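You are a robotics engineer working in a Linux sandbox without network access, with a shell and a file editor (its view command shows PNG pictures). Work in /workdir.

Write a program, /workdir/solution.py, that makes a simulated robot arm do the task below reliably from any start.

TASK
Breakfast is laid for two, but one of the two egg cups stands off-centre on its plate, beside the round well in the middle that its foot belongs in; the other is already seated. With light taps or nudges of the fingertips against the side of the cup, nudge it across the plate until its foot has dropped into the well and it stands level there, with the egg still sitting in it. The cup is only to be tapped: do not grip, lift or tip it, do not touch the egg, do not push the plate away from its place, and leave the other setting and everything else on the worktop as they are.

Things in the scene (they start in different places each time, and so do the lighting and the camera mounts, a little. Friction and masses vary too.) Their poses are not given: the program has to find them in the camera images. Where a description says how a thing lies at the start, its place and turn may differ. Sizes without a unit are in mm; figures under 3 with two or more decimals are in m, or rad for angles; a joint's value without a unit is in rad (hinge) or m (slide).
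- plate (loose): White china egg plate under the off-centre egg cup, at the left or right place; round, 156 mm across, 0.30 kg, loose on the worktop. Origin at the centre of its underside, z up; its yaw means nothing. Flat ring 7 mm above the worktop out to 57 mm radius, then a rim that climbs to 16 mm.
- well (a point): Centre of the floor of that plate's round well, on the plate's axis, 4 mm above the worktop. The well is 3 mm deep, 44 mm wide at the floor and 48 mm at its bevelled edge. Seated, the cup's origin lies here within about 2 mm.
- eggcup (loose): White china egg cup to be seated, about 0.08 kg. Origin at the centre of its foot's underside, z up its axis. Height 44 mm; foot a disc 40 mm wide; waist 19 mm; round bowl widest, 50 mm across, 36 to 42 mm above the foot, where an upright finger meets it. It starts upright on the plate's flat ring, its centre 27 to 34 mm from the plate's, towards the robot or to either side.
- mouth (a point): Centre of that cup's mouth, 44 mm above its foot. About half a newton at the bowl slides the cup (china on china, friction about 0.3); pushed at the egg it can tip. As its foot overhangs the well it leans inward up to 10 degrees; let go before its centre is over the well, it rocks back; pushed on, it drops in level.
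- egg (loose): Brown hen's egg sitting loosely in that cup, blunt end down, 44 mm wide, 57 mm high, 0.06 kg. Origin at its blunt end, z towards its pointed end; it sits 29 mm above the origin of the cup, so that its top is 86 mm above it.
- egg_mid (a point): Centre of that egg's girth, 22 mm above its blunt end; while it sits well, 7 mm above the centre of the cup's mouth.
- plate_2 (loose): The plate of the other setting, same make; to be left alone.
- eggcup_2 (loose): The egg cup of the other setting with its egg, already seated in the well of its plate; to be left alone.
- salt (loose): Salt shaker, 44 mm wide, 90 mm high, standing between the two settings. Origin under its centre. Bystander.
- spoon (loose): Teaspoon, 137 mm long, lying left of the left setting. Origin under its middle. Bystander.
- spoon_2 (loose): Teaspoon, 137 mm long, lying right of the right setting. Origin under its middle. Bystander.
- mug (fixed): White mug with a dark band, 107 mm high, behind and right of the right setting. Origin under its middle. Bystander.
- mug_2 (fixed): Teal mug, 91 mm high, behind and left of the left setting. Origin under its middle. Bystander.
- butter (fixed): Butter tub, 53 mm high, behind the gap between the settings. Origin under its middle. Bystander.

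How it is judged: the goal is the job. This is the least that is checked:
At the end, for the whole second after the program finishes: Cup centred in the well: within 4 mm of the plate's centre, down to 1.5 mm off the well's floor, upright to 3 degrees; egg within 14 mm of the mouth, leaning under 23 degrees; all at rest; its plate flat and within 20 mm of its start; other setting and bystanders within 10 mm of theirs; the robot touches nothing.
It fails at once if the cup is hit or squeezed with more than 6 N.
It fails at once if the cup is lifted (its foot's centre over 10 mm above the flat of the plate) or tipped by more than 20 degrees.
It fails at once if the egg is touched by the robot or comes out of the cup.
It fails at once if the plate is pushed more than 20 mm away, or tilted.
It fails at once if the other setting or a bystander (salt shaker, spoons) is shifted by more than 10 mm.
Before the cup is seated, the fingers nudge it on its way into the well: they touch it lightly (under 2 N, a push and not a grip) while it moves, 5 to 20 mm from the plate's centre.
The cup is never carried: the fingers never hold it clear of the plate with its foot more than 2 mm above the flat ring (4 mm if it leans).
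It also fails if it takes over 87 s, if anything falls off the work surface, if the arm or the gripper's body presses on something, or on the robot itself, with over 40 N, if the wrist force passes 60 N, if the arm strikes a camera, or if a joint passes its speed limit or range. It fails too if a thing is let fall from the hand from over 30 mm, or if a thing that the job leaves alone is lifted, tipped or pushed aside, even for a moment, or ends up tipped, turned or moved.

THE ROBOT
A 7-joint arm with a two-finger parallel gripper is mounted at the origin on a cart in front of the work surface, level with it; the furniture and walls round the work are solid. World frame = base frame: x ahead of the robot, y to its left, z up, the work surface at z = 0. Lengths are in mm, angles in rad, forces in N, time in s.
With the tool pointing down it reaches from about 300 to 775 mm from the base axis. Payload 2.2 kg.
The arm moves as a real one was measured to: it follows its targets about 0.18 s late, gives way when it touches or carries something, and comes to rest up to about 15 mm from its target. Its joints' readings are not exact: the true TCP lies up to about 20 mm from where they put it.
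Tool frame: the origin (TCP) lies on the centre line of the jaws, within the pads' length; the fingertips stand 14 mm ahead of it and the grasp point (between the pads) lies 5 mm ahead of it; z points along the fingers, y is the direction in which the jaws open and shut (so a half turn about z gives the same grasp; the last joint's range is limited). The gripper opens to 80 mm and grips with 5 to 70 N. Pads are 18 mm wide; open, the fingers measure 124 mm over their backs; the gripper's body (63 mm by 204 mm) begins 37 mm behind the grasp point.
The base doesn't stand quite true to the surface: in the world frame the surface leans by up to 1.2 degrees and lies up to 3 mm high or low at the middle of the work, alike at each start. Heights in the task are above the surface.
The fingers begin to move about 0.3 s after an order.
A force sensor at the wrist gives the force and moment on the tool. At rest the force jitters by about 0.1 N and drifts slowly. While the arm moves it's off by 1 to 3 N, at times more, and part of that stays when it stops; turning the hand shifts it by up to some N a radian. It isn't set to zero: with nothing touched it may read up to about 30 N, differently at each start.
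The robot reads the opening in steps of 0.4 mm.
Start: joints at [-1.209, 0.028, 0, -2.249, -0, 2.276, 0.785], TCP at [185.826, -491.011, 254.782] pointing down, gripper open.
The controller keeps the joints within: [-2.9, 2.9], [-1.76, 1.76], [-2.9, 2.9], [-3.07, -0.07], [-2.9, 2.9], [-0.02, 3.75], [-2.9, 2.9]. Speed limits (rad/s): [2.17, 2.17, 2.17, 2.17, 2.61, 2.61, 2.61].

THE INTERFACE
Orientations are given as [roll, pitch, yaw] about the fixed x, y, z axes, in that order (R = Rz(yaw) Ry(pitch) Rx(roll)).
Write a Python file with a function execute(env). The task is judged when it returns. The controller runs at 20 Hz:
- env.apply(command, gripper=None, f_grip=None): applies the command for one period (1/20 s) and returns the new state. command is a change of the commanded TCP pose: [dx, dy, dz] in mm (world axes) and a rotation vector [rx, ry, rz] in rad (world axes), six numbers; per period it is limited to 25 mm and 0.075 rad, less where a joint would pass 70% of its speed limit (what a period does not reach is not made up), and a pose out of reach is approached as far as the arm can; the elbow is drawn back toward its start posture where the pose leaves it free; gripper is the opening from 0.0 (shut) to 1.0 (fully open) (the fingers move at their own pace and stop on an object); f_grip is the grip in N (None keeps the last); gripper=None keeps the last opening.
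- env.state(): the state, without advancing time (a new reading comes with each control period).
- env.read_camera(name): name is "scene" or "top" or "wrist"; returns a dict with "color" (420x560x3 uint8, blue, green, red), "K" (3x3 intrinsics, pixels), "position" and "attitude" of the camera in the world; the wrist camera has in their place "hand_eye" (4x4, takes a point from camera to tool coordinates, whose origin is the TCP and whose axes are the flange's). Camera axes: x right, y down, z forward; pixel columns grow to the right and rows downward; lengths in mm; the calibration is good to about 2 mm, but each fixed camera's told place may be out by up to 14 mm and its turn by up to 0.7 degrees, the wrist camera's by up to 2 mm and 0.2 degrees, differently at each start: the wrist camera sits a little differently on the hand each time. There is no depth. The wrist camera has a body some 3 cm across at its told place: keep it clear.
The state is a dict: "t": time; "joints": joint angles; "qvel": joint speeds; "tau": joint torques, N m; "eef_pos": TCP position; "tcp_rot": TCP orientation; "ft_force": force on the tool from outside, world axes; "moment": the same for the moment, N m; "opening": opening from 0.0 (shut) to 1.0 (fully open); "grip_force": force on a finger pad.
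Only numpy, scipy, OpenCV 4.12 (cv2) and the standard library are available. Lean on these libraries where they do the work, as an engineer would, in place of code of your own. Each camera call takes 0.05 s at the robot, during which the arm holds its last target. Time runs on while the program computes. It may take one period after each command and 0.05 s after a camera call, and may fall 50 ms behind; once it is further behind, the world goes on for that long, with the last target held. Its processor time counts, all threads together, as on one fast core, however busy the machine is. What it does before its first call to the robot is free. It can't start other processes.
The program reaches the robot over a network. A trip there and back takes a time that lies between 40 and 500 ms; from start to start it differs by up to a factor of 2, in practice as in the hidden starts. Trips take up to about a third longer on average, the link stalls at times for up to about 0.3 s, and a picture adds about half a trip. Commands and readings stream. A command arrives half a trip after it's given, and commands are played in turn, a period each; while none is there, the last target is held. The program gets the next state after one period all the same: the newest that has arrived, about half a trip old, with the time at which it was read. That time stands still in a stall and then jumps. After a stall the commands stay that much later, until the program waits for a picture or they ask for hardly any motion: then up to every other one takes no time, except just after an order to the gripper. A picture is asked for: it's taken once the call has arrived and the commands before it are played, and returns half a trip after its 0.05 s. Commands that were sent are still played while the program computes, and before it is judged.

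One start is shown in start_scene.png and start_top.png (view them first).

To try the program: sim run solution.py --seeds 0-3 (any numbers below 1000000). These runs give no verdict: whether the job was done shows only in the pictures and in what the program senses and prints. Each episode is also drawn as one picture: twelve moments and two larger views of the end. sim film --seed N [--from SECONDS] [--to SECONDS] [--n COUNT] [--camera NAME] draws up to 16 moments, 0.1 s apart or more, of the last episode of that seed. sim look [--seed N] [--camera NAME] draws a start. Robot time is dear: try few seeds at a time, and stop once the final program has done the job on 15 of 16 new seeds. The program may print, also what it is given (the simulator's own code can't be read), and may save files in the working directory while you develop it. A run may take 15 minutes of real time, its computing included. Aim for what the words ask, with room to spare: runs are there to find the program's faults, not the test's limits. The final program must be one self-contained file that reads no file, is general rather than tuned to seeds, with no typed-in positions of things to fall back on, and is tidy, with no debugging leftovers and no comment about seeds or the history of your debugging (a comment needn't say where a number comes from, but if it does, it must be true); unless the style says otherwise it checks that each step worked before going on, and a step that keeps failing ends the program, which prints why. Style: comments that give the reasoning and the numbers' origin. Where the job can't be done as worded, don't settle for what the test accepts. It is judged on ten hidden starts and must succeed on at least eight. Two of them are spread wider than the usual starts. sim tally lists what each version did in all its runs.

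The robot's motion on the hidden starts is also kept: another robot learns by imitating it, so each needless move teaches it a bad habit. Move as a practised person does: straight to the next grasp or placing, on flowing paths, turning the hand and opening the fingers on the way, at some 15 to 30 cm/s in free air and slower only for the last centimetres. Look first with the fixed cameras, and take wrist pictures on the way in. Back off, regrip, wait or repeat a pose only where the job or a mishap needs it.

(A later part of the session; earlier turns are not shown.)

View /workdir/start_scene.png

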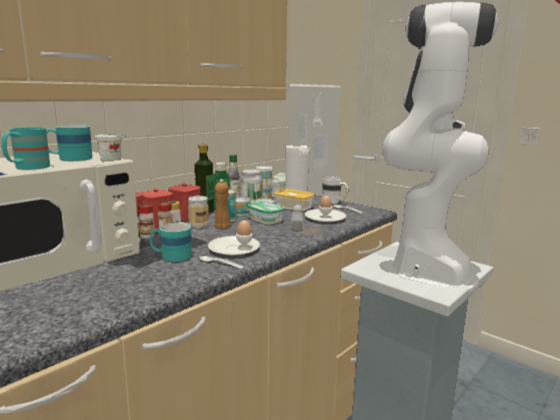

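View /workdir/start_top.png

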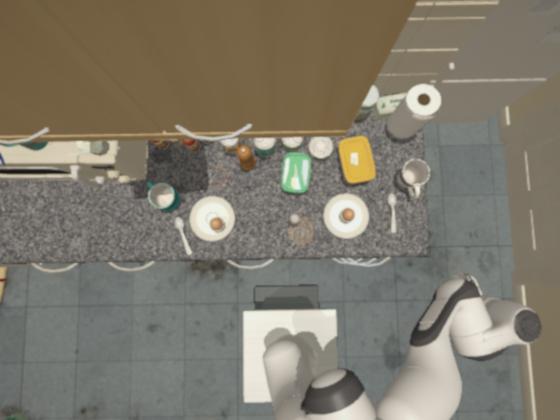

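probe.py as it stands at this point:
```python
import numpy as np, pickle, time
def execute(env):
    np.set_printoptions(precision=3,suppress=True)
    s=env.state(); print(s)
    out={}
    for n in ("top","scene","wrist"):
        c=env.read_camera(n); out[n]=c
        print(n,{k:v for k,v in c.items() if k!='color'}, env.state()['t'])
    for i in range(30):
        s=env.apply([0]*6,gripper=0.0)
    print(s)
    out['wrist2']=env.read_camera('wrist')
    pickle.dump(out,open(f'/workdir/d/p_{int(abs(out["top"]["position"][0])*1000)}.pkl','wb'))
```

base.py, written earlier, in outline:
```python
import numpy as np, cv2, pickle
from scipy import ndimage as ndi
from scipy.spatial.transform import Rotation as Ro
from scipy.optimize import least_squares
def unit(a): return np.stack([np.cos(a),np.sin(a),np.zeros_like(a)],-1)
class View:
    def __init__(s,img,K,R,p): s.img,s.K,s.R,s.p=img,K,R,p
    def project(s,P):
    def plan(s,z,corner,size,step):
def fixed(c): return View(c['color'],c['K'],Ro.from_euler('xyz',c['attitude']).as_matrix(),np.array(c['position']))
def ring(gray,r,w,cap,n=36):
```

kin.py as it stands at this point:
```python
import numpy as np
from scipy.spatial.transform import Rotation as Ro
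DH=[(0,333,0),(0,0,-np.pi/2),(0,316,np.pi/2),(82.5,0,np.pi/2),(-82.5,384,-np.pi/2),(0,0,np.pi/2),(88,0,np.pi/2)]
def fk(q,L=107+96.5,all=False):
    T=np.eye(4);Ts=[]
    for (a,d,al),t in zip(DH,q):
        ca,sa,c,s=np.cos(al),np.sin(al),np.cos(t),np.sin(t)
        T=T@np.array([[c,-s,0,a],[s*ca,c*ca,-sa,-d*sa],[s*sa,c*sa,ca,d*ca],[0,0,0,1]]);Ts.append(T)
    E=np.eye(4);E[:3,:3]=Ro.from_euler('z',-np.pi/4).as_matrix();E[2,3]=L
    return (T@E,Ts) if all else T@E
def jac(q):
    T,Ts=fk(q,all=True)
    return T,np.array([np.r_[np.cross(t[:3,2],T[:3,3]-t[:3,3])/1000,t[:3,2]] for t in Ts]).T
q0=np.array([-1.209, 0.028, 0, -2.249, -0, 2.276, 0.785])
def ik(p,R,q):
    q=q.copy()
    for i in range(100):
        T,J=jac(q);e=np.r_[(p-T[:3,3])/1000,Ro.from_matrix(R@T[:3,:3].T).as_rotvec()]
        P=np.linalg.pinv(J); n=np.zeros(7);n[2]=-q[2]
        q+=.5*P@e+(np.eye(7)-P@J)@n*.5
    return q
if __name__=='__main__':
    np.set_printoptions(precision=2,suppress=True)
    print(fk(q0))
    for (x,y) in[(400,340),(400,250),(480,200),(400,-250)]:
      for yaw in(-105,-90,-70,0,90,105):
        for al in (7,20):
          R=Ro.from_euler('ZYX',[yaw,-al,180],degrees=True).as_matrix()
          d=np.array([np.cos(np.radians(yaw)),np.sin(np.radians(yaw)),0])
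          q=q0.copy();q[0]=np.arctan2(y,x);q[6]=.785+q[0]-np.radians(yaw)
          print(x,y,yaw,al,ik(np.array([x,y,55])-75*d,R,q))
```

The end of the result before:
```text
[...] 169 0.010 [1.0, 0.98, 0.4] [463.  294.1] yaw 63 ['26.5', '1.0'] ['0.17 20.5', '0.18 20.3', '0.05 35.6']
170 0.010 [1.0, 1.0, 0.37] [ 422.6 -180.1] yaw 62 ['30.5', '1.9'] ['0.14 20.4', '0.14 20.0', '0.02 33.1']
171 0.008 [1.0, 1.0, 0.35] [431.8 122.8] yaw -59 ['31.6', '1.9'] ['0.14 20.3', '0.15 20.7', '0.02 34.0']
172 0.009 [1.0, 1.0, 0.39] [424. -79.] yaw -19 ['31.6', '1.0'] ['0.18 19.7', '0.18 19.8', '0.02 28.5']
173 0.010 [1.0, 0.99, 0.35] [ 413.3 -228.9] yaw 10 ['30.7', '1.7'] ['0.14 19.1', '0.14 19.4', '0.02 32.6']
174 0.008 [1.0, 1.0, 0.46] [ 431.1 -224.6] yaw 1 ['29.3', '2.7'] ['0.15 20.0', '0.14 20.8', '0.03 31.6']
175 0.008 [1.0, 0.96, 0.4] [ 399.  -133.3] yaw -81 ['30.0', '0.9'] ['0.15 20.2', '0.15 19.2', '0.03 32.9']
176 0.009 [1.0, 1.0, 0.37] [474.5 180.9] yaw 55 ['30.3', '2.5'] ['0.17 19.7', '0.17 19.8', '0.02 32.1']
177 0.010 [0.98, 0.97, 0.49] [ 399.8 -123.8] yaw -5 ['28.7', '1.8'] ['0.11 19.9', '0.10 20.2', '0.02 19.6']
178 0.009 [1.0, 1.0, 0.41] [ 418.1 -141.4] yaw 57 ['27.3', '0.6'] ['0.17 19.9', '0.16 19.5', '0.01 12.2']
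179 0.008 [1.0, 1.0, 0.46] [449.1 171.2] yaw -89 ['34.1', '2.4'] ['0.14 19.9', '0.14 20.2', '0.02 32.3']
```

```bash
cd /workdir; cat > mv.py <<'E'
class Arm:
    def __init__(s,env):
        s.env=env;st=env.state();s.p=np.array(st['eef_pos']);s.R=Ro.from_euler('xyz',st['tcp_rot']);s.log=[];s.pics=[];s.g=None
    def step(s,p,R=None):
        R=s.R if R is None else R
        st=s.env.apply(np.r_[p-s.p,(R*s.R.inv()).as_rotvec()],gripper=s.g,f_grip=5 if s.g is not None else None);s.p,s.R=p,R
        s.log.append((s.p.copy(),R.as_rotvec(),st));return st
    def hold(s,T):
        for i in range(int(T*20)): st=s.step(s.p)
        return st
    def line(s,d,T):
        p0=s.p;n=int(T*20)
        for i in range(1,n+1):
            u=i/n;s.step(p0+np.array(d)*(u*u*(3-2*u)))
    def arc(s,p,yaw,al,T):
        e0=s.R.as_euler('ZYX');e0[2]=np.pi;e1=np.array([yaw,-al,np.pi])
        a=np.array([np.hypot(*s.p[:2]),np.arctan2(s.p[1],s.p[0]),s.p[2]]);b=np.array([np.hypot(*p[:2]),np.arctan2(p[1],p[0]),p[2]]);n=int(T*20)
        for i in range(1,n+1):
            u=i/n;u=u*u*(3-2*u);c=a+(b-a)*u
            s.step(np.array([c[0]*np.cos(c[1]),c[0]*np.sin(c[1]),c[2]]),Ro.from_euler('ZYX',e0+(e1-e0)*u))
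    def pic(s,n='wrist'):
        a=s.env.state();c=s.env.read_camera(n);b=s.env.state();s.pics.append((c,a,b,len(s.log)));return c
    def save(s,n): pickle.dump((s.log,s.pics),open(f'/workdir/d/{n}.pkl','wb'))
E
cat base.py mv.py > probe.py; cat >> probe.py <<'E'
def execute(env):
    A=Arm(env);o=settings(fixed(A.pic('top')));A.pic()
    o=sorted(o[:2],key=lambda a:-np.linalg.norm(a[1]-a[2]))[0]
    d=o[1]-o[2];yaw=np.arctan2(d[1],d[0]);u=unit(yaw);v=unit(yaw+np.pi/2)
    A.g=0.
    A.arc(np.r_[o[2],170]-50*u,yaw,np.radians(10),4.5)
    A.pic();A.hold(1);A.pic()
    for d,T in [((0,0,-35),.8),(20*u,1),(10*u,1),(3*v,.3),(-3*v,.3),(-30*u,1)]:
        A.line(d,T);A.hold(.8);A.pic()
    A.save('a%d'%o[1][1])
E
sim run probe.py --seeds 120; ls d
cat > an.py <<'E'
import sys;from base import *
import matplotlib;matplotlib.use('Agg')
E
python3 an.py
```

```text
seed 120: ran (21.46 s)
  peaks (forces smoothed over 0.04 s; joint_speed as a share of its limit): {'wrist_N': 0.38, 'joint_speed': 0.16}
seed 120 drawn, picture: /workdir/pics/film_2_120.png
1 run
a129.pkl
p_353712.pkl
Traceback (most recent call last):
  File "/workdir/an.py", line 2, in <module>
    import matplotlib;matplotlib.use('Agg')
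    ^^^^^^^^^^^^^^^^^
ModuleNotFoundError: No module named 'matplotlib'
```

```bash
cd /workdir; cat > an.py <<'E'
import sys;from base import *
np.set_printoptions(precision=2,suppress=True,linewidth=200)
log,pics=pickle.load(open(f'd/{sys.argv[1]}.pkl','rb'))
for i,(p,r,s) in enumerate(log):
    if i%3==0: print(i,'%.2f'%s['t'],p,s['eef_pos'],s['eef_pos']-p,np.degrees((Ro.from_euler('xyz',s['tcp_rot'])*Ro.from_rotvec(r).inv()).as_rotvec()),s['ft_force'])
for c,a,b,n in pics: print(n,a['t'],b['t'],b['eef_pos'],b['joints'])
im=[c['color'] for c,*_ in pics[2:]];im+=[im[0]*0]*(-len(im)%3)
cv2.imwrite('m.png',np.vstack([np.hstack(im[i:i+3]) for i in range(0,len(im),3)]))
E
python3 an.py a129
```

View /workdir/m.png

```text
0 0.97 [ 186.2  -491.17  255.61] [ 185.95 -491.29  255.6 ] [-0.25 -0.12 -0.01] [ 0.01  0.   -0.05] [-1.56  0.68 -1.18]
3 1.12 [ 189.69 -489.3   255.15] [ 185.95 -491.27  255.62] [-3.74 -1.97  0.46] [ 0.06  0.02 -0.63] [-1.7   0.65 -1.22]
6 1.27 [ 197.07 -485.25  254.17] [ 185.94 -491.29  255.62] [-11.12  -6.03   1.45] [ 0.16  0.06 -1.87] [-1.56  0.64 -1.17]
9 1.43 [ 207.91 -479.01  252.71] [ 185.95 -491.27  255.61] [-21.96 -12.26   2.9 ] [ 0.32  0.13 -3.73] [-1.8   0.61 -1.09]
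12 1.57 [ 221.78 -470.51  250.8 ] [ 187.67 -490.63  255.61] [-34.11 -20.12   4.81] [ 0.52  0.23 -5.94] [-1.53 -0.25 -0.72]
15 1.73 [ 238.15 -459.67  248.48] [ 194.03 -488.16  255.61] [-44.12 -28.49   7.12] [ 0.76  0.35 -8.13] [-2.1   0.55 -0.48]
18 1.87 [ 256.5 -446.4  245.8] [ 203.98 -483.72  255.27] [-52.52 -37.33   9.47] [  1.06   0.54 -10.34] [-1.27  0.86 -0.78]
21 2.02 [ 276.27 -430.63  242.79] [ 217.95 -476.34  253.47] [-58.33 -45.71  10.68] [  1.4    0.78 -12.42] [-1.73  0.57 -1.79]
24 2.17 [ 296.9  -412.36  239.49] [ 234.6  -466.86  250.41] [-62.3  -54.5   10.92] [  1.58   0.98 -14.14] [-0.96 -0.23 -1.29]
27 2.32 [ 317.81 -391.6   235.93] [ 253.21 -455.24  246.67] [-64.6  -63.64  10.74] [  1.69   1.19 -15.53] [-2.27  0.84 -1.05]
30 2.47 [ 338.47 -368.47  232.16] [ 273.41 -441.23  242.4 ] [-65.05 -72.76  10.24] [  1.76   1.43 -16.7 ] [-1.92  0.85 -2.18]
33 2.62 [ 358.34 -343.12  228.21] [ 294.67 -424.48  238.15] [-63.67 -81.37   9.94] [  1.74   1.69 -17.66] [-1.52 -0.47 -1.58]
36 2.77 [ 376.98 -315.8   224.12] [ 317.33 -403.62  234.15] [-59.64 -87.82  10.03] [  1.61   1.93 -18.18] [-1.98  0.35 -1.31]
39 2.92 [ 393.97 -286.82  219.93] [ 337.39 -382.42  230.72] [-56.58 -95.6   10.79] [  1.42   2.2  -19.02] [-1.91 -1.99 -1.72]
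42 3.07 [ 408.98 -256.55  215.67] [ 357.84 -357.72  226.79] [ -51.15 -101.18   11.12] [  1.13   2.45 -19.42] [-2.26 -0.75  0.  ]
45 3.22 [ 421.79 -225.39  211.39] [ 377.13 -331.07  222.62] [ -44.65 -105.68   11.23] [  0.76   2.69 -19.63] [-2.58 -0.95  0.23]
48 3.38 [ 432.23 -193.8   207.13] [ 396.05 -300.7   217.98] [ -36.18 -106.9    10.85] [  0.47   2.8  -19.43] [-1.94  0.95 -2.08]
51 3.52 [ 440.26 -162.24  202.91] [ 412.14 -270.26  213.57] [ -28.12 -108.02   10.66] [  0.3    2.82 -19.4 ] [-1.25 -0.42 -1.5 ]
54 3.67 [ 445.93 -131.16  198.78] [ 426.03 -238.76  209.16] [ -19.9  -107.59   10.38] [  0.16   2.82 -19.22] [ 0.26 -2.28 -2.47]
57 3.82 [ 449.34 -101.02  194.78] [ 436.89 -208.45  205.02] [ -12.45 -107.43   10.24] [  0.02   2.82 -19.18] [-2.42  0.4  -1.06]
60 3.97 [450.73 -72.22 190.95] [ 445.97 -176.25  200.62] [  -4.76 -104.03    9.68] [ -0.12   2.77 -18.67] [-2.39  0.71 -1.8 ]
63 4.12 [450.36 -45.14 187.31] [ 452.59 -144.35  196.34] [  2.24 -99.2    9.02] [ -0.24   2.69 -17.99] [-0.88 -0.77 -1.22]
66 4.28 [448.55 -20.13 183.92] [ 457.   -111.59  191.95] [  8.45 -91.45   8.03] [ -0.34   2.58 -16.86] [-3.06 -0.6  -0.67]
69 4.42 [445.69   2.53 180.81] [458.95 -81.86 187.95] [ 13.27 -84.39   7.14] [ -0.42   2.47 -15.86] [-2.34  0.1  -1.8 ]
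72 4.58 [442.14  22.59 178.01] [459.01 -53.8  184.17] [ 16.87 -76.38   6.15] [ -0.47   2.35 -14.7 ] [-2.99  0.1  -0.8 ]
75 4.72 [438.31  39.84 175.57] [457.62 -29.11 180.8 ] [ 19.31 -68.95   5.23] [ -0.51   2.23 -13.6 ] [-2.43 -0.16  0.15]
78 4.88 [434.59  54.11 173.53] [454.75  -4.06 177.29] [ 20.16 -58.17   3.77] [ -0.51   2.07 -11.88] [-1.92  0.25 -1.61]
81 5.02 [431.32  65.23 171.91] [451.43  16.02 174.48] [ 20.11 -49.2    2.57] [ -0.5    1.94 -10.4 ] [-2.04  0.15 -2.81]
84 5.17 [428.83  73.04 170.76] [447.46  34.92 171.8 ] [ 18.63 -38.12   1.04] [-0.45  1.78 -8.53] [-1.1   0.53 -1.98]
87 5.33 [427.38  77.36 170.12] [443.17  52.12 169.42] [ 15.79 -25.23  -0.71] [-0.37  1.59 -6.33] [-1.29 -0.83 -1.2 ]
90 6.02 [427.09  78.2  170.  ] [433.52  81.3  165.06] [ 6.42  3.1  -4.94] [-0.23  1.11 -0.83] [-1.72  0.05 -1.5 ]
93 6.17 [427.09  78.2  170.  ] [433.59  80.91 165.07] [ 6.49  2.71 -4.93] [-0.23  1.1  -0.79] [-1.29 -0.23 -1.36]
96 6.33 [427.09  78.2  170.  ] [433.63  80.78 165.08] [ 6.53  2.58 -4.92] [-0.23  1.09 -0.78] [-1.18 -0.09 -1.38]
99 6.47 [427.09  78.2  170.  ] [433.63  80.72 165.09] [ 6.53  2.52 -4.91] [-0.22  1.09 -0.79] [-1.22 -0.23 -1.17]
102 6.62 [427.09  78.2  170.  ] [433.68  80.66 165.17] [ 6.58  2.46 -4.83] [-0.19  1.09 -0.81] [-1.3  -0.22 -1.27]
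105 6.78 [427.09  78.2  170.  ] [433.67  80.69 165.21] [ 6.58  2.49 -4.79] [-0.15  1.08 -0.82] [-1.23 -0.11 -1.29]
108 6.92 [427.09  78.2  170.  ] [433.63  80.71 165.24] [ 6.54  2.51 -4.76] [-0.12  1.07 -0.83] [-1.2  -0.06 -1.27]
111 7.61 [427.09  78.2  168.5 ] [433.55  80.98 165.35] [ 6.46  2.78 -3.15] [ 0.01  1.05 -0.84] [-1.41 -0.03 -1.  ]
114 7.77 [427.09  78.2  161.88] [433.58  81.02 165.38] [6.49 2.82 3.5 ] [ 0.02  1.04 -0.84] [-1.38  0.05 -1.15]
117 7.92 [427.09  78.2  152.5 ] [433.58  81.01 165.39] [ 6.49  2.82 12.89] [ 0.02  1.04 -0.84] [-1.41  0.1  -1.06]
120 8.07 [427.09  78.2  143.12] [433.38  80.84 165.16] [ 6.29  2.64 22.05] [ 0.01  0.99 -0.86] [-1.82 -0.2  -1.17]
123 8.22 [427.09  78.2  136.5 ] [432.    80.36 163.72] [ 4.91  2.16 27.21] [-0.06  0.76 -0.89] [-1.23  0.27 -0.94]
126 8.37 [427.09  78.2  135.  ] [429.91  80.02 159.24] [ 2.82  1.82 24.24] [-0.18  0.52 -0.9 ] [-1.08  0.25 -0.39]
129 8.51 [427.09  78.2  135.  ] [428.75  79.9  151.33] [ 1.66  1.7  16.33] [-0.3   0.45 -0.82] [-1.6   0.15 -0.91]
132 8.66 [427.09  78.2  135.  ] [428.32  79.81 142.36] [1.23 1.61 7.36] [-0.32  0.53 -0.79] [-1.98 -0.23 -1.17]
135 8.82 [427.09  78.2  135.  ] [427.88  79.48 136.62] [0.79 1.28 1.62] [-0.34  0.64 -0.79] [-2.12  0.34 -1.35]
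138 8.97 [427.09  78.2  135.  ] [427.83  79.38 135.73] [0.74 1.18 0.73] [-0.35  0.64 -0.78] [-1.66  0.35 -1.23]
141 9.12 [427.09  78.2  135.  ] [427.87  79.47 135.77] [0.78 1.27 0.77] [-0.34  0.62 -0.77] [-1.86  0.25 -1.41]
144 9.80 [428.03  78.97 135.  ] [427.86  79.55 135.74] [-0.18  0.58  0.74] [-0.34  0.62 -0.76] [-1.94  0.13 -1.37]
147 9.95 [430.44  80.93 135.  ] [427.84  79.56 135.72] [-2.6  -1.37  0.72] [-0.34  0.62 -0.76] [-1.9   0.1  -1.43]
150 10.10 [433.68  83.58 135.  ] [427.87  79.52 135.74] [-5.82 -4.05  0.74] [-0.34  0.62 -0.76] [-1.86 -0.01 -1.45]
153 10.25 [437.14  86.39 135.  ] [427.88  79.74 135.76] [-9.26 -6.65  0.76] [-0.35  0.6  -0.74] [-1.8  -0.01 -1.27]
156 10.41 [440.17  88.87 135.  ] [427.89  80.75 135.89] [-12.28  -8.12   0.89] [-0.36  0.54 -0.6 ] [-1.72  0.08 -1.18]
159 10.56 [442.16  90.49 135.  ] [427.92  82.34 136.09] [-14.23  -8.15   1.09] [-0.36  0.45 -0.39] [-1.94 -0.16 -0.85]
162 10.71 [442.59  90.84 135.  ] [429.44  84.56 136.7 ] [-13.15  -6.28   1.7 ] [-0.33  0.31 -0.15] [-2.03 -0.55 -1.04]
165 10.86 [442.59  90.84 135.  ] [432.35  86.91 137.1 ] [-10.23  -3.93   2.1 ] [-0.26  0.16  0.05] [-1.55 -0.36 -0.66]
168 11.00 [442.59  90.84 135.  ] [434.82  88.63 136.9 ] [-7.77 -2.21  1.9 ] [-0.21  0.1   0.18] [-2.14  0.17 -1.13]
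171 11.15 [442.59  90.84 135.  ] [436.24  89.47 136.42] [-6.35 -1.38  1.42] [-0.18  0.1   0.24] [-1.97  0.18 -1.13]
174 11.31 [442.59  90.84 135.  ] [436.63  89.47 136.09] [-5.96 -1.38  1.09] [-0.19  0.13  0.23] [-2.    0.14 -0.86]
177 11.46 [442.59  90.84 135.  ] [436.68  89.43 136.07] [-5.91 -1.41  1.07] [-0.19  0.13  0.22] [-1.99 -0.1  -0.91]
180 12.16 [443.06  91.23 135.  ] [436.7   89.47 136.09] [-6.36 -1.76  1.09] [-0.21  0.12  0.24] [-1.99 -0.   -1.14]
183 12.31 [444.26  92.21 135.  ] [436.71  89.45 136.09] [-7.55 -2.76  1.09] [-0.21  0.12  0.23] [-2.03  0.15 -1.04]
186 12.46 [445.88  93.53 135.  ] [436.68  89.47 136.07] [-9.2  -4.07  1.07] [-0.21  0.12  0.24] [-1.99  0.01 -1.06]
189 12.60 [447.61  94.94 135.  ] [436.93  89.61 136.22] [-10.68  -5.33   1.22] [-0.21  0.1   0.25] [-2.1   0.04 -0.99]
192 12.75 [449.13  96.18 135.  ] [437.74  90.27 136.43] [-11.38  -5.9    1.43] [-0.19  0.04  0.31] [-1.95  0.12 -0.68]
195 12.90 [450.12  96.99 135.  ] [439.13  91.37 136.54] [-10.99  -5.62   1.54] [-0.17 -0.02  0.4 ] [-2.03  0.13 -0.52]
198 13.05 [450.34  97.17 135.  ] [440.84  92.69 136.56] [-9.5  -4.47  1.56] [-0.14 -0.09  0.51] [-1.65  0.05 -0.94]
201 13.20 [450.34  97.17 135.  ] [442.54  93.92 136.46] [-7.79 -3.24  1.46] [-0.1  -0.15  0.61] [-1.67  0.41 -1.09]
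204 13.36 [450.34  97.17 135.  ] [444.    94.9  136.34] [-6.34 -2.27  1.34] [-0.08 -0.19  0.68] [-2.29  0.47 -1.27]
207 13.51 [450.34  97.17 135.  ] [444.67  95.3  136.13] [-5.67 -1.87  1.13] [-0.07 -0.19  0.71] [-2.06  0.1  -1.59]
210 13.65 [450.34  97.17 135.  ] [444.82  95.31 136.01] [-5.52 -1.85  1.01] [-0.08 -0.18  0.7 ] [-2.31  0.16 -1.39]
213 13.81 [450.34  97.17 135.  ] [444.85  95.26 135.99] [-5.48 -1.9   0.99] [-0.08 -0.18  0.69] [-2.19  0.07 -1.25]
216 14.51 [449.39  98.33 135.  ] [444.87  95.28 136.02] [-4.52 -3.05  1.02] [-0.09 -0.19  0.7 ] [-2.22 -0.05 -1.34]
219 14.66 [448.44  99.49 135.  ] [444.87  95.27 136.  ] [-3.58 -4.22  1.  ] [-0.09 -0.19  0.7 ] [-2.1   0.05 -1.35]
222 14.80 [448.44  99.49 135.  ] [444.9   95.29 136.04] [-3.54 -4.2   1.04] [-0.09 -0.19  0.7 ] [-2.2  -0.06 -1.41]
225 14.95 [448.44  99.49 135.  ] [444.73  95.92 136.02] [-3.71 -3.57  1.02] [-0.08 -0.18  0.72] [-2.33 -0.21 -1.4 ]
228 15.11 [448.44  99.49 135.  ] [444.41  97.39 136.02] [-4.03 -2.1   1.02] [-0.05 -0.16  0.73] [-1.75 -0.19 -1.44]
231 15.25 [448.44  99.49 135.  ] [444.25  98.04 136.01] [-4.19 -1.45  1.01] [-0.04 -0.15  0.74] [-2.08  0.08 -1.19]
234 15.41 [448.44  99.49 135.  ] [444.28  98.02 136.03] [-4.16 -1.46  1.03] [-0.05 -0.15  0.73] [-1.94  0.06 -1.2 ]
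237 16.10 [448.93  98.89 135.  ] [444.31  97.89 136.02] [-4.62 -0.99  1.02] [-0.06 -0.16  0.72] [-1.88  0.16 -1.01]
240 16.26 [450.2   97.34 135.  ] [444.3   97.88 136.02] [-5.9   0.55  1.02] [-0.06 -0.15  0.71] [-2.04  0.19 -1.  ]
243 16.41 [450.34  97.17 135.  ] [444.28  97.89 135.99] [-6.05  0.72  0.99] [-0.06 -0.15  0.71] [-1.94  0.2  -1.03]
246 16.56 [450.34  97.17 135.  ] [444.37  97.59 136.  ] [-5.97  0.42  1.  ] [-0.06 -0.15  0.68] [-1.51  0.33 -0.75]
249 16.70 [450.34  97.17 135.  ] [444.56  96.57 135.99] [-5.78 -0.6   0.99] [-0.07 -0.15  0.55] [-1.75  0.23 -1.11]
252 16.86 [450.34  97.17 135.  ] [444.76  95.88 136.01] [-5.58 -1.28  1.01] [-0.07 -0.16  0.46] [-1.75  0.25 -1.22]
255 17.00 [450.34  97.17 135.  ] [444.79  95.84 136.03] [-5.55 -1.33  1.03] [-0.07 -0.16  0.46] [-1.87  0.18 -1.15]
258 17.70 [450.17  97.03 135.  ] [444.81  95.7  136.03] [-5.36 -1.33  1.03] [-0.08 -0.16  0.44] [-1.89  0.23 -1.14]
261 17.85 [447.92  95.19 135.  ] [444.82  95.67 136.03] [-3.11  0.48  1.03] [-0.07 -0.16  0.44] [-1.84  0.29 -1.15]
264 17.99 [443.79  91.82 135.  ] [444.82  95.69 136.04] [1.03 3.87 1.04] [-0.08 -0.16  0.44] [-1.95  0.22 -1.23]
267 18.15 [438.72  87.68 135.  ] [444.81  95.58 136.01] [6.1  7.9  1.01] [-0.08 -0.16  0.43] [-1.94  0.38 -1.1 ]
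270 18.29 [433.64  83.54 135.  ] [444.93  95.12 136.04] [11.29 11.58  1.04] [-0.08 -0.16  0.37] [-2.48  0.21 -1.31]
273 18.44 [429.51  80.17 135.  ] [445.18  93.85 136.  ] [15.67 13.67  1.  ] [-0.09 -0.16  0.21] [-2.08  0.25 -0.91]
276 18.60 [427.26  78.34 135.  ] [444.34  91.61 135.12] [17.08 13.28  0.12] [-0.14 -0.02 -0.03] [-2.13  0.69 -1.6 ]
279 18.75 [427.09  78.2  135.  ] [440.81  88.74 132.36] [13.71 10.54 -2.64] [-0.26  0.42 -0.28] [-2.11 -0.08 -0.42]
282 18.89 [427.09  78.2  135.  ] [437.14  86.15 129.68] [10.05  7.95 -5.32] [-0.32  0.84 -0.55] [-1.64  0.02 -0.46]
285 19.05 [427.09  78.2  135.  ] [434.4   84.   128.58] [ 7.31  5.8  -6.42] [-0.34  0.99 -0.66] [-1.93  0.1  -1.56]
288 19.20 [427.09  78.2  135.  ] [433.37  83.15 128.89] [ 6.28  4.95 -6.11] [-0.34  0.97 -0.68] [-1.6   0.57 -1.26]
291 19.35 [427.09  78.2  135.  ] [433.22  82.92 129.28] [ 6.13  4.73 -5.72] [-0.34  0.94 -0.68] [-1.73  0.05 -1.24]
0 0.0 0.3833 [ 185.95 -491.29  255.62] [-1.21  0.03  0.   -2.25  0.    2.28  0.79]
0 0.3833 0.925 [ 185.95 -491.3   255.64] [-1.21  0.03  0.   -2.25 -0.    2.28  0.79]
90 5.4167 5.9667 [433.53  81.33 165.05] [-0.11 -0.05  0.31 -2.67  0.25  2.75  0.08]
110 6.9667 7.5167 [433.57  80.93 165.35] [-0.02 -0.05  0.21 -2.68  0.25  2.76  0.08]
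142 9.1167 9.6583 [427.84  79.54 135.73] [ 0.07  0.03  0.13 -2.7   0.26  2.86  0.06]
178 11.4583 12.0083 [436.7   89.44 136.08] [ 0.12  0.05  0.09 -2.67  0.26  2.87  0.06]
214 13.8083 14.35 [444.87  95.29 136.03] [ 0.14  0.07  0.08 -2.65  0.26  2.87  0.06]
236 15.4583 16.0 [444.28  97.9  136.01] [ 0.15  0.07  0.08 -2.65  0.26  2.87  0.07]
258 17.1 17.6417 [444.78  95.68 136.  ] [ 0.15  0.07  0.07 -2.65  0.26  2.87  0.07]
294 19.4417 20.0 [433.34  82.13 129.35] [ 0.15  0.06  0.05 -2.68  0.27  2.87  0.06]
```

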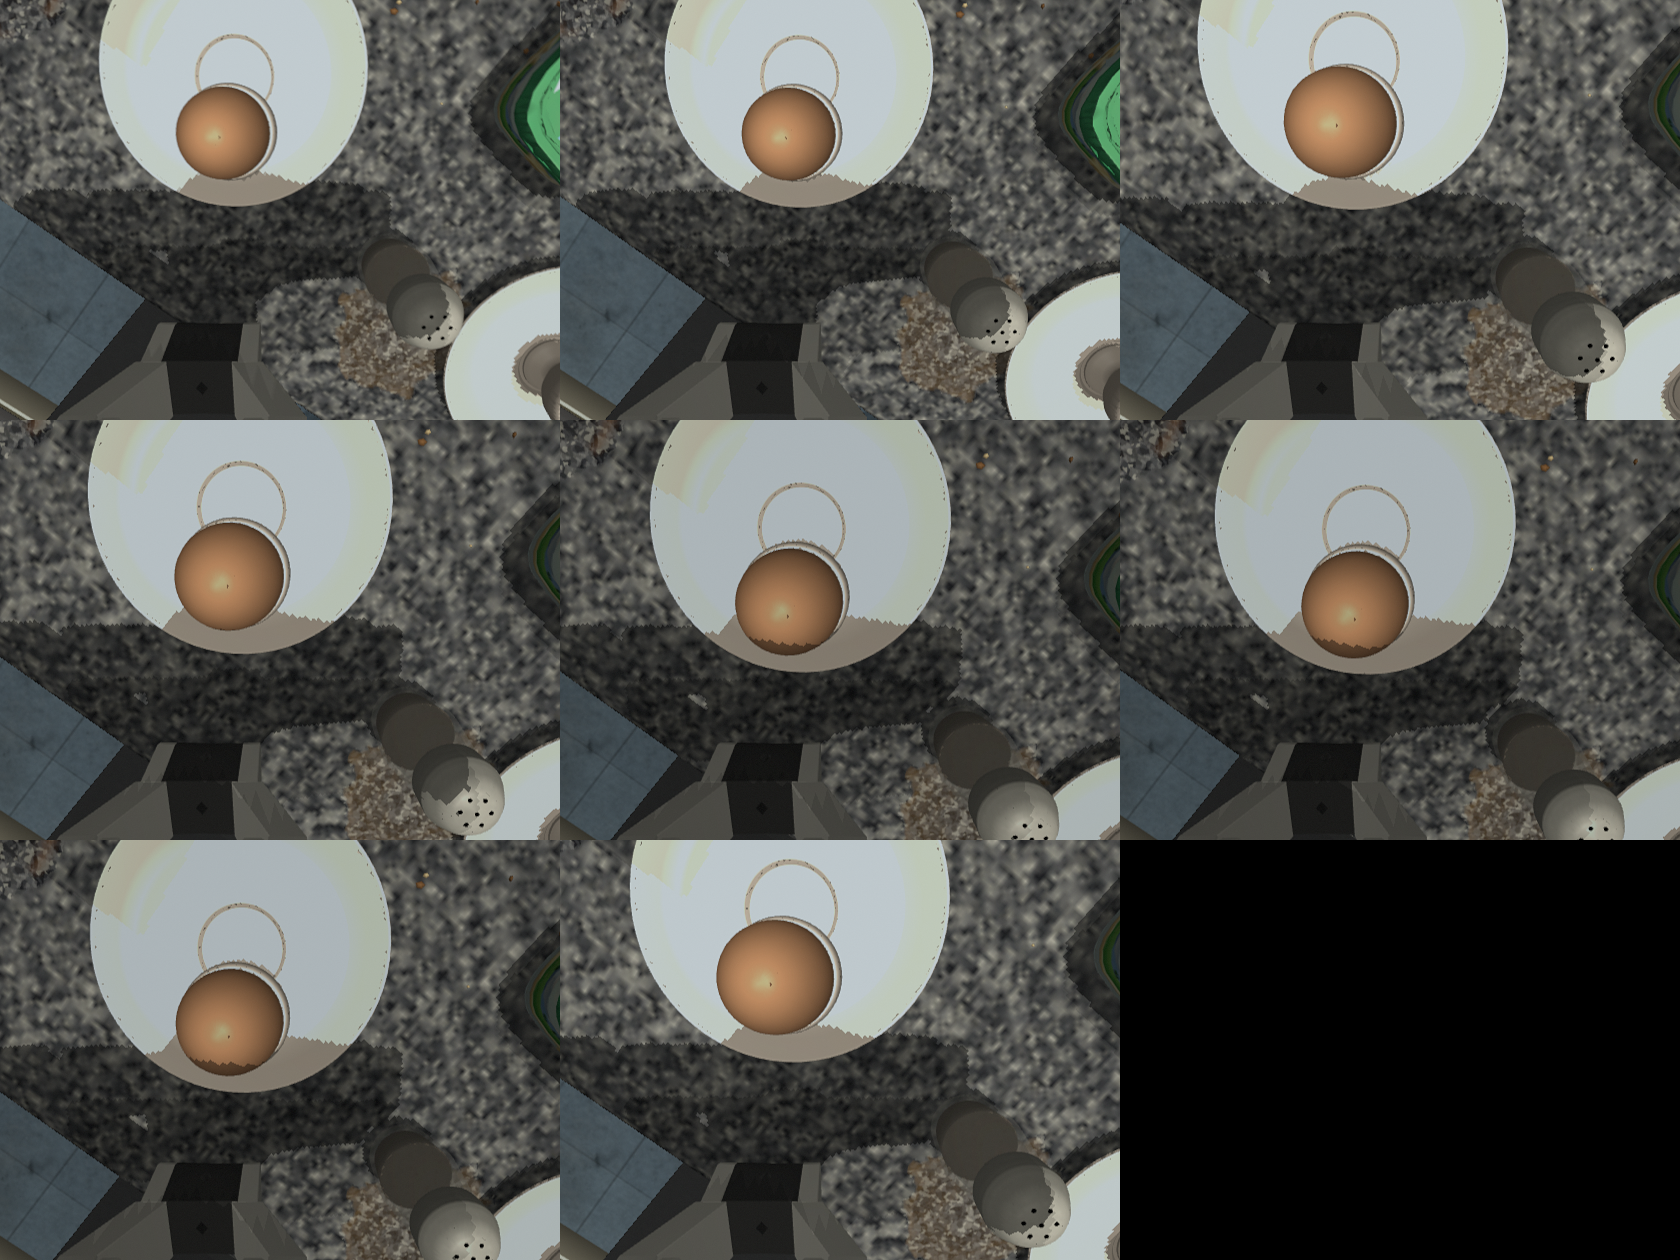

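```bash
cd /workdir; cat > an2.py <<'E'
import sys;from base import *
from kin import *
np.set_printoptions(precision=3,suppress=True,linewidth=220)
log,pics=pickle.load(open(f'd/{sys.argv[1]}.pkl','rb'))
for c,a,b,n in pics[1:]:
    q=b['joints'];T,J=jac(q);p,r,_=log[max(n-1,0)]
    e=np.r_[(p-b['eef_pos'])/1000,(Ro.from_rotvec(r)*Ro.from_euler('xyz',b['tcp_rot']).inv()).as_rotvec()]
    print(n,T[:3,3]-b['eef_pos'],np.degrees((Ro.from_matrix(T[:3,:3])*Ro.from_euler('xyz',b['tcp_rot']).inv()).as_rotvec()),'dq',np.linalg.pinv(J)@e*1000,'tau',b['tau'])
for i in range(140,294,4):
    p,r,b=log[i];print(i,b['joints'],b['qvel'],b['tau'])
E
python3 an2.py a129
```

```text
0 [-0.001  0.003  2.1  ] [-0.  0.  0.] dq [ 0.261 -0.094  0.265 -0.225  0.024  0.211 -0.191] tau [  0.202 -29.166   0.192  20.5     0.458   2.105   0.151]
90 [-0.246 -0.218  2.074] [-0. -0.  0.] dq [  5.767 -35.426  -3.708 -30.375  41.27   12.171 -51.325] tau [  0.569 -23.25   -0.974  15.662   1.244   2.883  -0.558]
110 [-0.248 -0.227  2.073] [-0. -0.  0.] dq [  3.334 -33.604  -2.065 -30.118  21.634  12.49  -34.455] tau [  0.76  -23.81   -0.825  15.65    0.486   2.847  -0.412]
142 [-0.263 -0.215  2.072] [-0. -0.  0.] dq [ -2.122  -0.312   3.742  -7.432  34.988  16.117 -46.049] tau [  0.811 -23.275  -0.434  14.898   1.135   2.864  -0.539]
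178 [-0.277 -0.224  2.07 ] [-0. -0.  0.] dq [-0.402 16.768  0.549 17.81   5.139  1.77  -0.741] tau [  0.806 -23.847  -0.434  16.789   0.243   2.644   0.216]
214 [-0.287 -0.231  2.068] [-0. -0.  0.] dq [ 2.192 15.875 -2.35  19.181 -7.687 -4.909 19.889] tau [  0.796 -24.644  -0.346  16.877  -0.131   2.474   0.544]
236 [-0.285 -0.232  2.068] [-0. -0.  0.] dq [ 2.398 12.816 -2.199 14.585 -7.489 -2.78  20.07 ] tau [  0.852 -24.672  -0.391  16.501  -0.055   2.496   0.543]
258 [-0.286 -0.23   2.068] [-0. -0.  0.] dq [ 1.002 15.832 -1.906 19.273 -5.554 -5.074 12.425] tau [  0.771 -24.746  -0.421  16.903  -0.083   2.407   0.398]
294 [-0.252 -0.214  2.074] [-0. -0.  0.] dq [ -7.095 -33.44    5.367 -29.857  33.484  10.356 -46.627] tau [  0.116 -26.302  -0.456  14.012   1.121   2.77   -0.513]
140 [ 0.051  0.028  0.147 -2.7    0.262  2.863  0.065] [ 0.042  0.001 -0.04   0.001  0.005  0.002 -0.002] [  0.787 -23.189  -0.417  14.932   1.103   2.831  -0.552]
144 [ 0.072  0.028  0.127 -2.7    0.264  2.863  0.064] [ 0.004  0.001 -0.004 -0.001 -0.001  0.001  0.   ] [  0.804 -23.327  -0.46   14.931   1.134   2.842  -0.53 ]
148 [ 0.073  0.028  0.126 -2.7    0.264  2.863  0.064] [ 0.001 -0.     0.    -0.001  0.001  0.    -0.001] [  0.84  -23.333  -0.459  14.867   1.135   2.88   -0.505]
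152 [ 0.075  0.028  0.124 -2.7    0.264  2.863  0.064] [ 0.025  0.001 -0.02  -0.001 -0.001  0.003 -0.001] [  0.915 -23.253  -0.396  15.142   1.06    2.848  -0.511]
156 [ 0.082  0.028  0.12  -2.7    0.264  2.864  0.064] [ 0.044  0.    -0.02   0.003  0.001  0.006  0.001] [  0.853 -23.06   -0.416  16.042   0.777   2.871  -0.303]
160 [ 0.091  0.029  0.116 -2.699  0.264  2.866  0.064] [ 0.046  0.01  -0.018  0.023 -0.001 -0.    -0.   ] [  0.751 -22.889  -0.461  16.892   0.552   2.889  -0.079]
164 [ 0.1    0.034  0.113 -2.69   0.264  2.866  0.064] [ 0.041  0.043 -0.018  0.06  -0.001  0.002 -0.001] [  0.781 -23.051  -0.456  16.716   0.262   2.721   0.121]
168 [ 0.107  0.043  0.109 -2.678  0.264  2.866  0.064] [ 0.03   0.045 -0.019  0.046 -0.001 -0.     0.001] [  0.777 -23.565  -0.476  16.612   0.189   2.663   0.194]
172 [ 0.112  0.049  0.105 -2.673  0.264  2.866  0.064] [ 0.019  0.015 -0.019  0.013  0.     0.001 -0.001] [  0.779 -23.858  -0.421  16.693   0.218   2.688   0.183]
176 [ 0.115  0.05   0.102 -2.672  0.264  2.866  0.064] [ 0.016 -0.    -0.015 -0.002 -0.001 -0.001  0.   ] [  0.822 -23.875  -0.348  16.733   0.217   2.711   0.211]
180 [ 0.123  0.05   0.094 -2.672  0.264  2.866  0.064] [ 0.001  0.    -0.001 -0.001 -0.001 -0.001 -0.   ] [  0.799 -23.881  -0.415  16.727   0.212   2.702   0.195]
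184 [ 0.123  0.051  0.094 -2.672  0.264  2.866  0.064] [ 0.     0.001 -0.     0.     0.     0.    -0.001] [  0.765 -23.85   -0.393  16.79    0.205   2.676   0.207]
188 [ 0.124  0.05   0.093 -2.671  0.264  2.866  0.064] [ 0.01   0.001 -0.008  0.006  0.001  0.     0.003] [  0.829 -23.765  -0.355  16.814   0.227   2.599   0.146]
192 [ 0.127  0.052  0.091 -2.669  0.264  2.866  0.064] [ 0.018  0.016 -0.008  0.024  0.    -0.001 -0.   ] [  0.862 -23.806  -0.346  16.8     0.122   2.601   0.261]
196 [ 0.131  0.056  0.089 -2.663  0.264  2.866  0.064] [ 0.022  0.027 -0.008  0.036  0.    -0.001  0.002] [  0.772 -24.018  -0.381  16.804  -0.019   2.525   0.348]
200 [ 0.135  0.062  0.088 -2.655  0.264  2.866  0.064] [ 0.02   0.03  -0.008  0.036  0.001 -0.001  0.001] [  0.792 -24.328  -0.407  16.818  -0.07    2.491   0.53 ]
204 [ 0.139  0.068  0.086 -2.649  0.264  2.866  0.064] [ 0.014  0.022 -0.009  0.024 -0.001 -0.     0.   ] [  0.786 -24.534  -0.405  16.827  -0.175   2.489   0.499]
208 [ 0.141  0.07   0.085 -2.646  0.264  2.866  0.064] [ 0.007  0.007 -0.007  0.004  0.    -0.002  0.002] [  0.764 -24.643  -0.347  16.804  -0.162   2.452   0.513]
212 [ 0.142  0.071  0.083 -2.646  0.264  2.866  0.064] [ 0.006 -0.    -0.006 -0.    -0.     0.001 -0.001] [  0.81  -24.599  -0.348  16.868  -0.096   2.414   0.509]
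216 [ 0.145  0.071  0.08  -2.646  0.264  2.866  0.064] [-0.001  0.    -0.001 -0.001  0.002 -0.001  0.   ] [  0.819 -24.596  -0.386  16.838  -0.087   2.479   0.516]
220 [ 0.145  0.071  0.08  -2.646  0.264  2.866  0.064] [-0.001 -0.001  0.     0.001 -0.    -0.001  0.001] [  0.819 -24.635  -0.406  16.881  -0.108   2.43    0.5  ]
224 [ 0.146  0.071  0.08  -2.646  0.264  2.866  0.065] [ 0.012  0.002 -0.     0.    -0.001  0.001  0.013] [  0.982 -24.579  -0.21   16.661  -0.146   2.426   0.509]
228 [ 0.15   0.071  0.08  -2.646  0.264  2.866  0.068] [ 0.017 -0.001  0.001  0.    -0.001 -0.003  0.015] [  0.75  -24.664  -0.394  16.478  -0.092   2.458   0.541]
232 [ 0.151  0.071  0.08  -2.646  0.264  2.866  0.07 ] [ 0.002  0.    -0.004  0.    -0.    -0.001  0.003] [  0.791 -24.656  -0.357  16.529  -0.101   2.464   0.538]
236 [ 0.154  0.071  0.077 -2.646  0.264  2.866  0.07 ] [ 0.001  0.     0.001 -0.    -0.001  0.001 -0.001] [  0.794 -24.671  -0.345  16.504  -0.108   2.402   0.511]
240 [ 0.154  0.071  0.077 -2.646  0.264  2.866  0.07 ] [-0.002  0.001 -0.002 -0.001 -0.    -0.     0.001] [  0.795 -24.678  -0.299  16.555  -0.05    2.427   0.511]
244 [ 0.154  0.071  0.077 -2.646  0.264  2.866  0.07 ] [ 0.    -0.002 -0.001  0.001  0.    -0.001 -0.   ] [  0.805 -24.681  -0.432  16.54   -0.097   2.421   0.496]
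248 [ 0.154  0.071  0.075 -2.646  0.264  2.866  0.07 ] [ 0.001  0.    -0.018  0.     0.    -0.    -0.   ] [  0.636 -24.64   -0.429  16.879  -0.121   2.47    0.368]
252 [ 0.154  0.071  0.073 -2.646  0.264  2.866  0.07 ] [-0.    -0.001 -0.005 -0.001  0.001  0.    -0.001] [  0.679 -24.625  -0.314  16.857  -0.1     2.42    0.391]
256 [ 0.154  0.071  0.072 -2.646  0.264  2.866  0.07 ] [-0.001 -0.001  0.    -0.    -0.     0.001 -0.002] [  0.719 -24.643  -0.379  16.879  -0.074   2.461   0.433]
260 [ 0.154  0.071  0.072 -2.646  0.264  2.866  0.07 ] [-0.001  0.    -0.001  0.     0.     0.    -0.   ] [  0.743 -24.625  -0.401  16.877  -0.059   2.413   0.357]
264 [ 0.154  0.071  0.072 -2.646  0.264  2.866  0.07 ] [ 0.     0.    -0.    -0.002 -0.     0.     0.   ] [  0.768 -24.639  -0.399  16.833  -0.065   2.456   0.356]
268 [ 0.154  0.071  0.072 -2.646  0.264  2.866  0.07 ] [ 0.001  0.001 -0.006  0.002 -0.001  0.     0.002] [  0.647 -24.685  -0.416  16.371   0.058   2.394   0.307]
272 [ 0.154  0.071  0.069 -2.646  0.264  2.866  0.07 ] [ 0.001 -0.001 -0.023 -0.001  0.     0.001 -0.   ] [  0.245 -24.864  -0.422  14.875   0.436   2.31    0.142]
276 [ 0.154  0.071  0.064 -2.648  0.264  2.866  0.07 ] [-0.    -0.    -0.029 -0.041 -0.    -0.     0.001] [ -0.157 -25.581  -0.42   14.066   0.85    2.411  -0.259]
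280 [ 0.154  0.071  0.058 -2.659  0.264  2.866  0.07 ] [ 0.001  0.001 -0.028 -0.058  0.012  0.001 -0.001] [ -0.26  -26.747  -0.354  14.27    1.152   2.847  -0.527]
284 [ 0.154  0.069  0.054 -2.67   0.27   2.868  0.065] [ 0.001 -0.025 -0.016 -0.048  0.028  0.014 -0.036] [ -0.312 -26.772  -0.379  14.262   1.137   2.845  -0.544]
288 [ 0.154  0.064  0.052 -2.676  0.273  2.868  0.061] [ 0.001 -0.018 -0.004 -0.013  0.001  0.001 -0.006] [ -0.202 -26.304  -0.41   14.05    1.126   2.83   -0.52 ]
292 [ 0.154  0.062  0.051 -2.677  0.273  2.868  0.061] [ 0.001 -0.004 -0.003 -0.002  0.     0.    -0.002] [ -0.08  -26.315  -0.44   13.993   1.178   2.806  -0.558]
```

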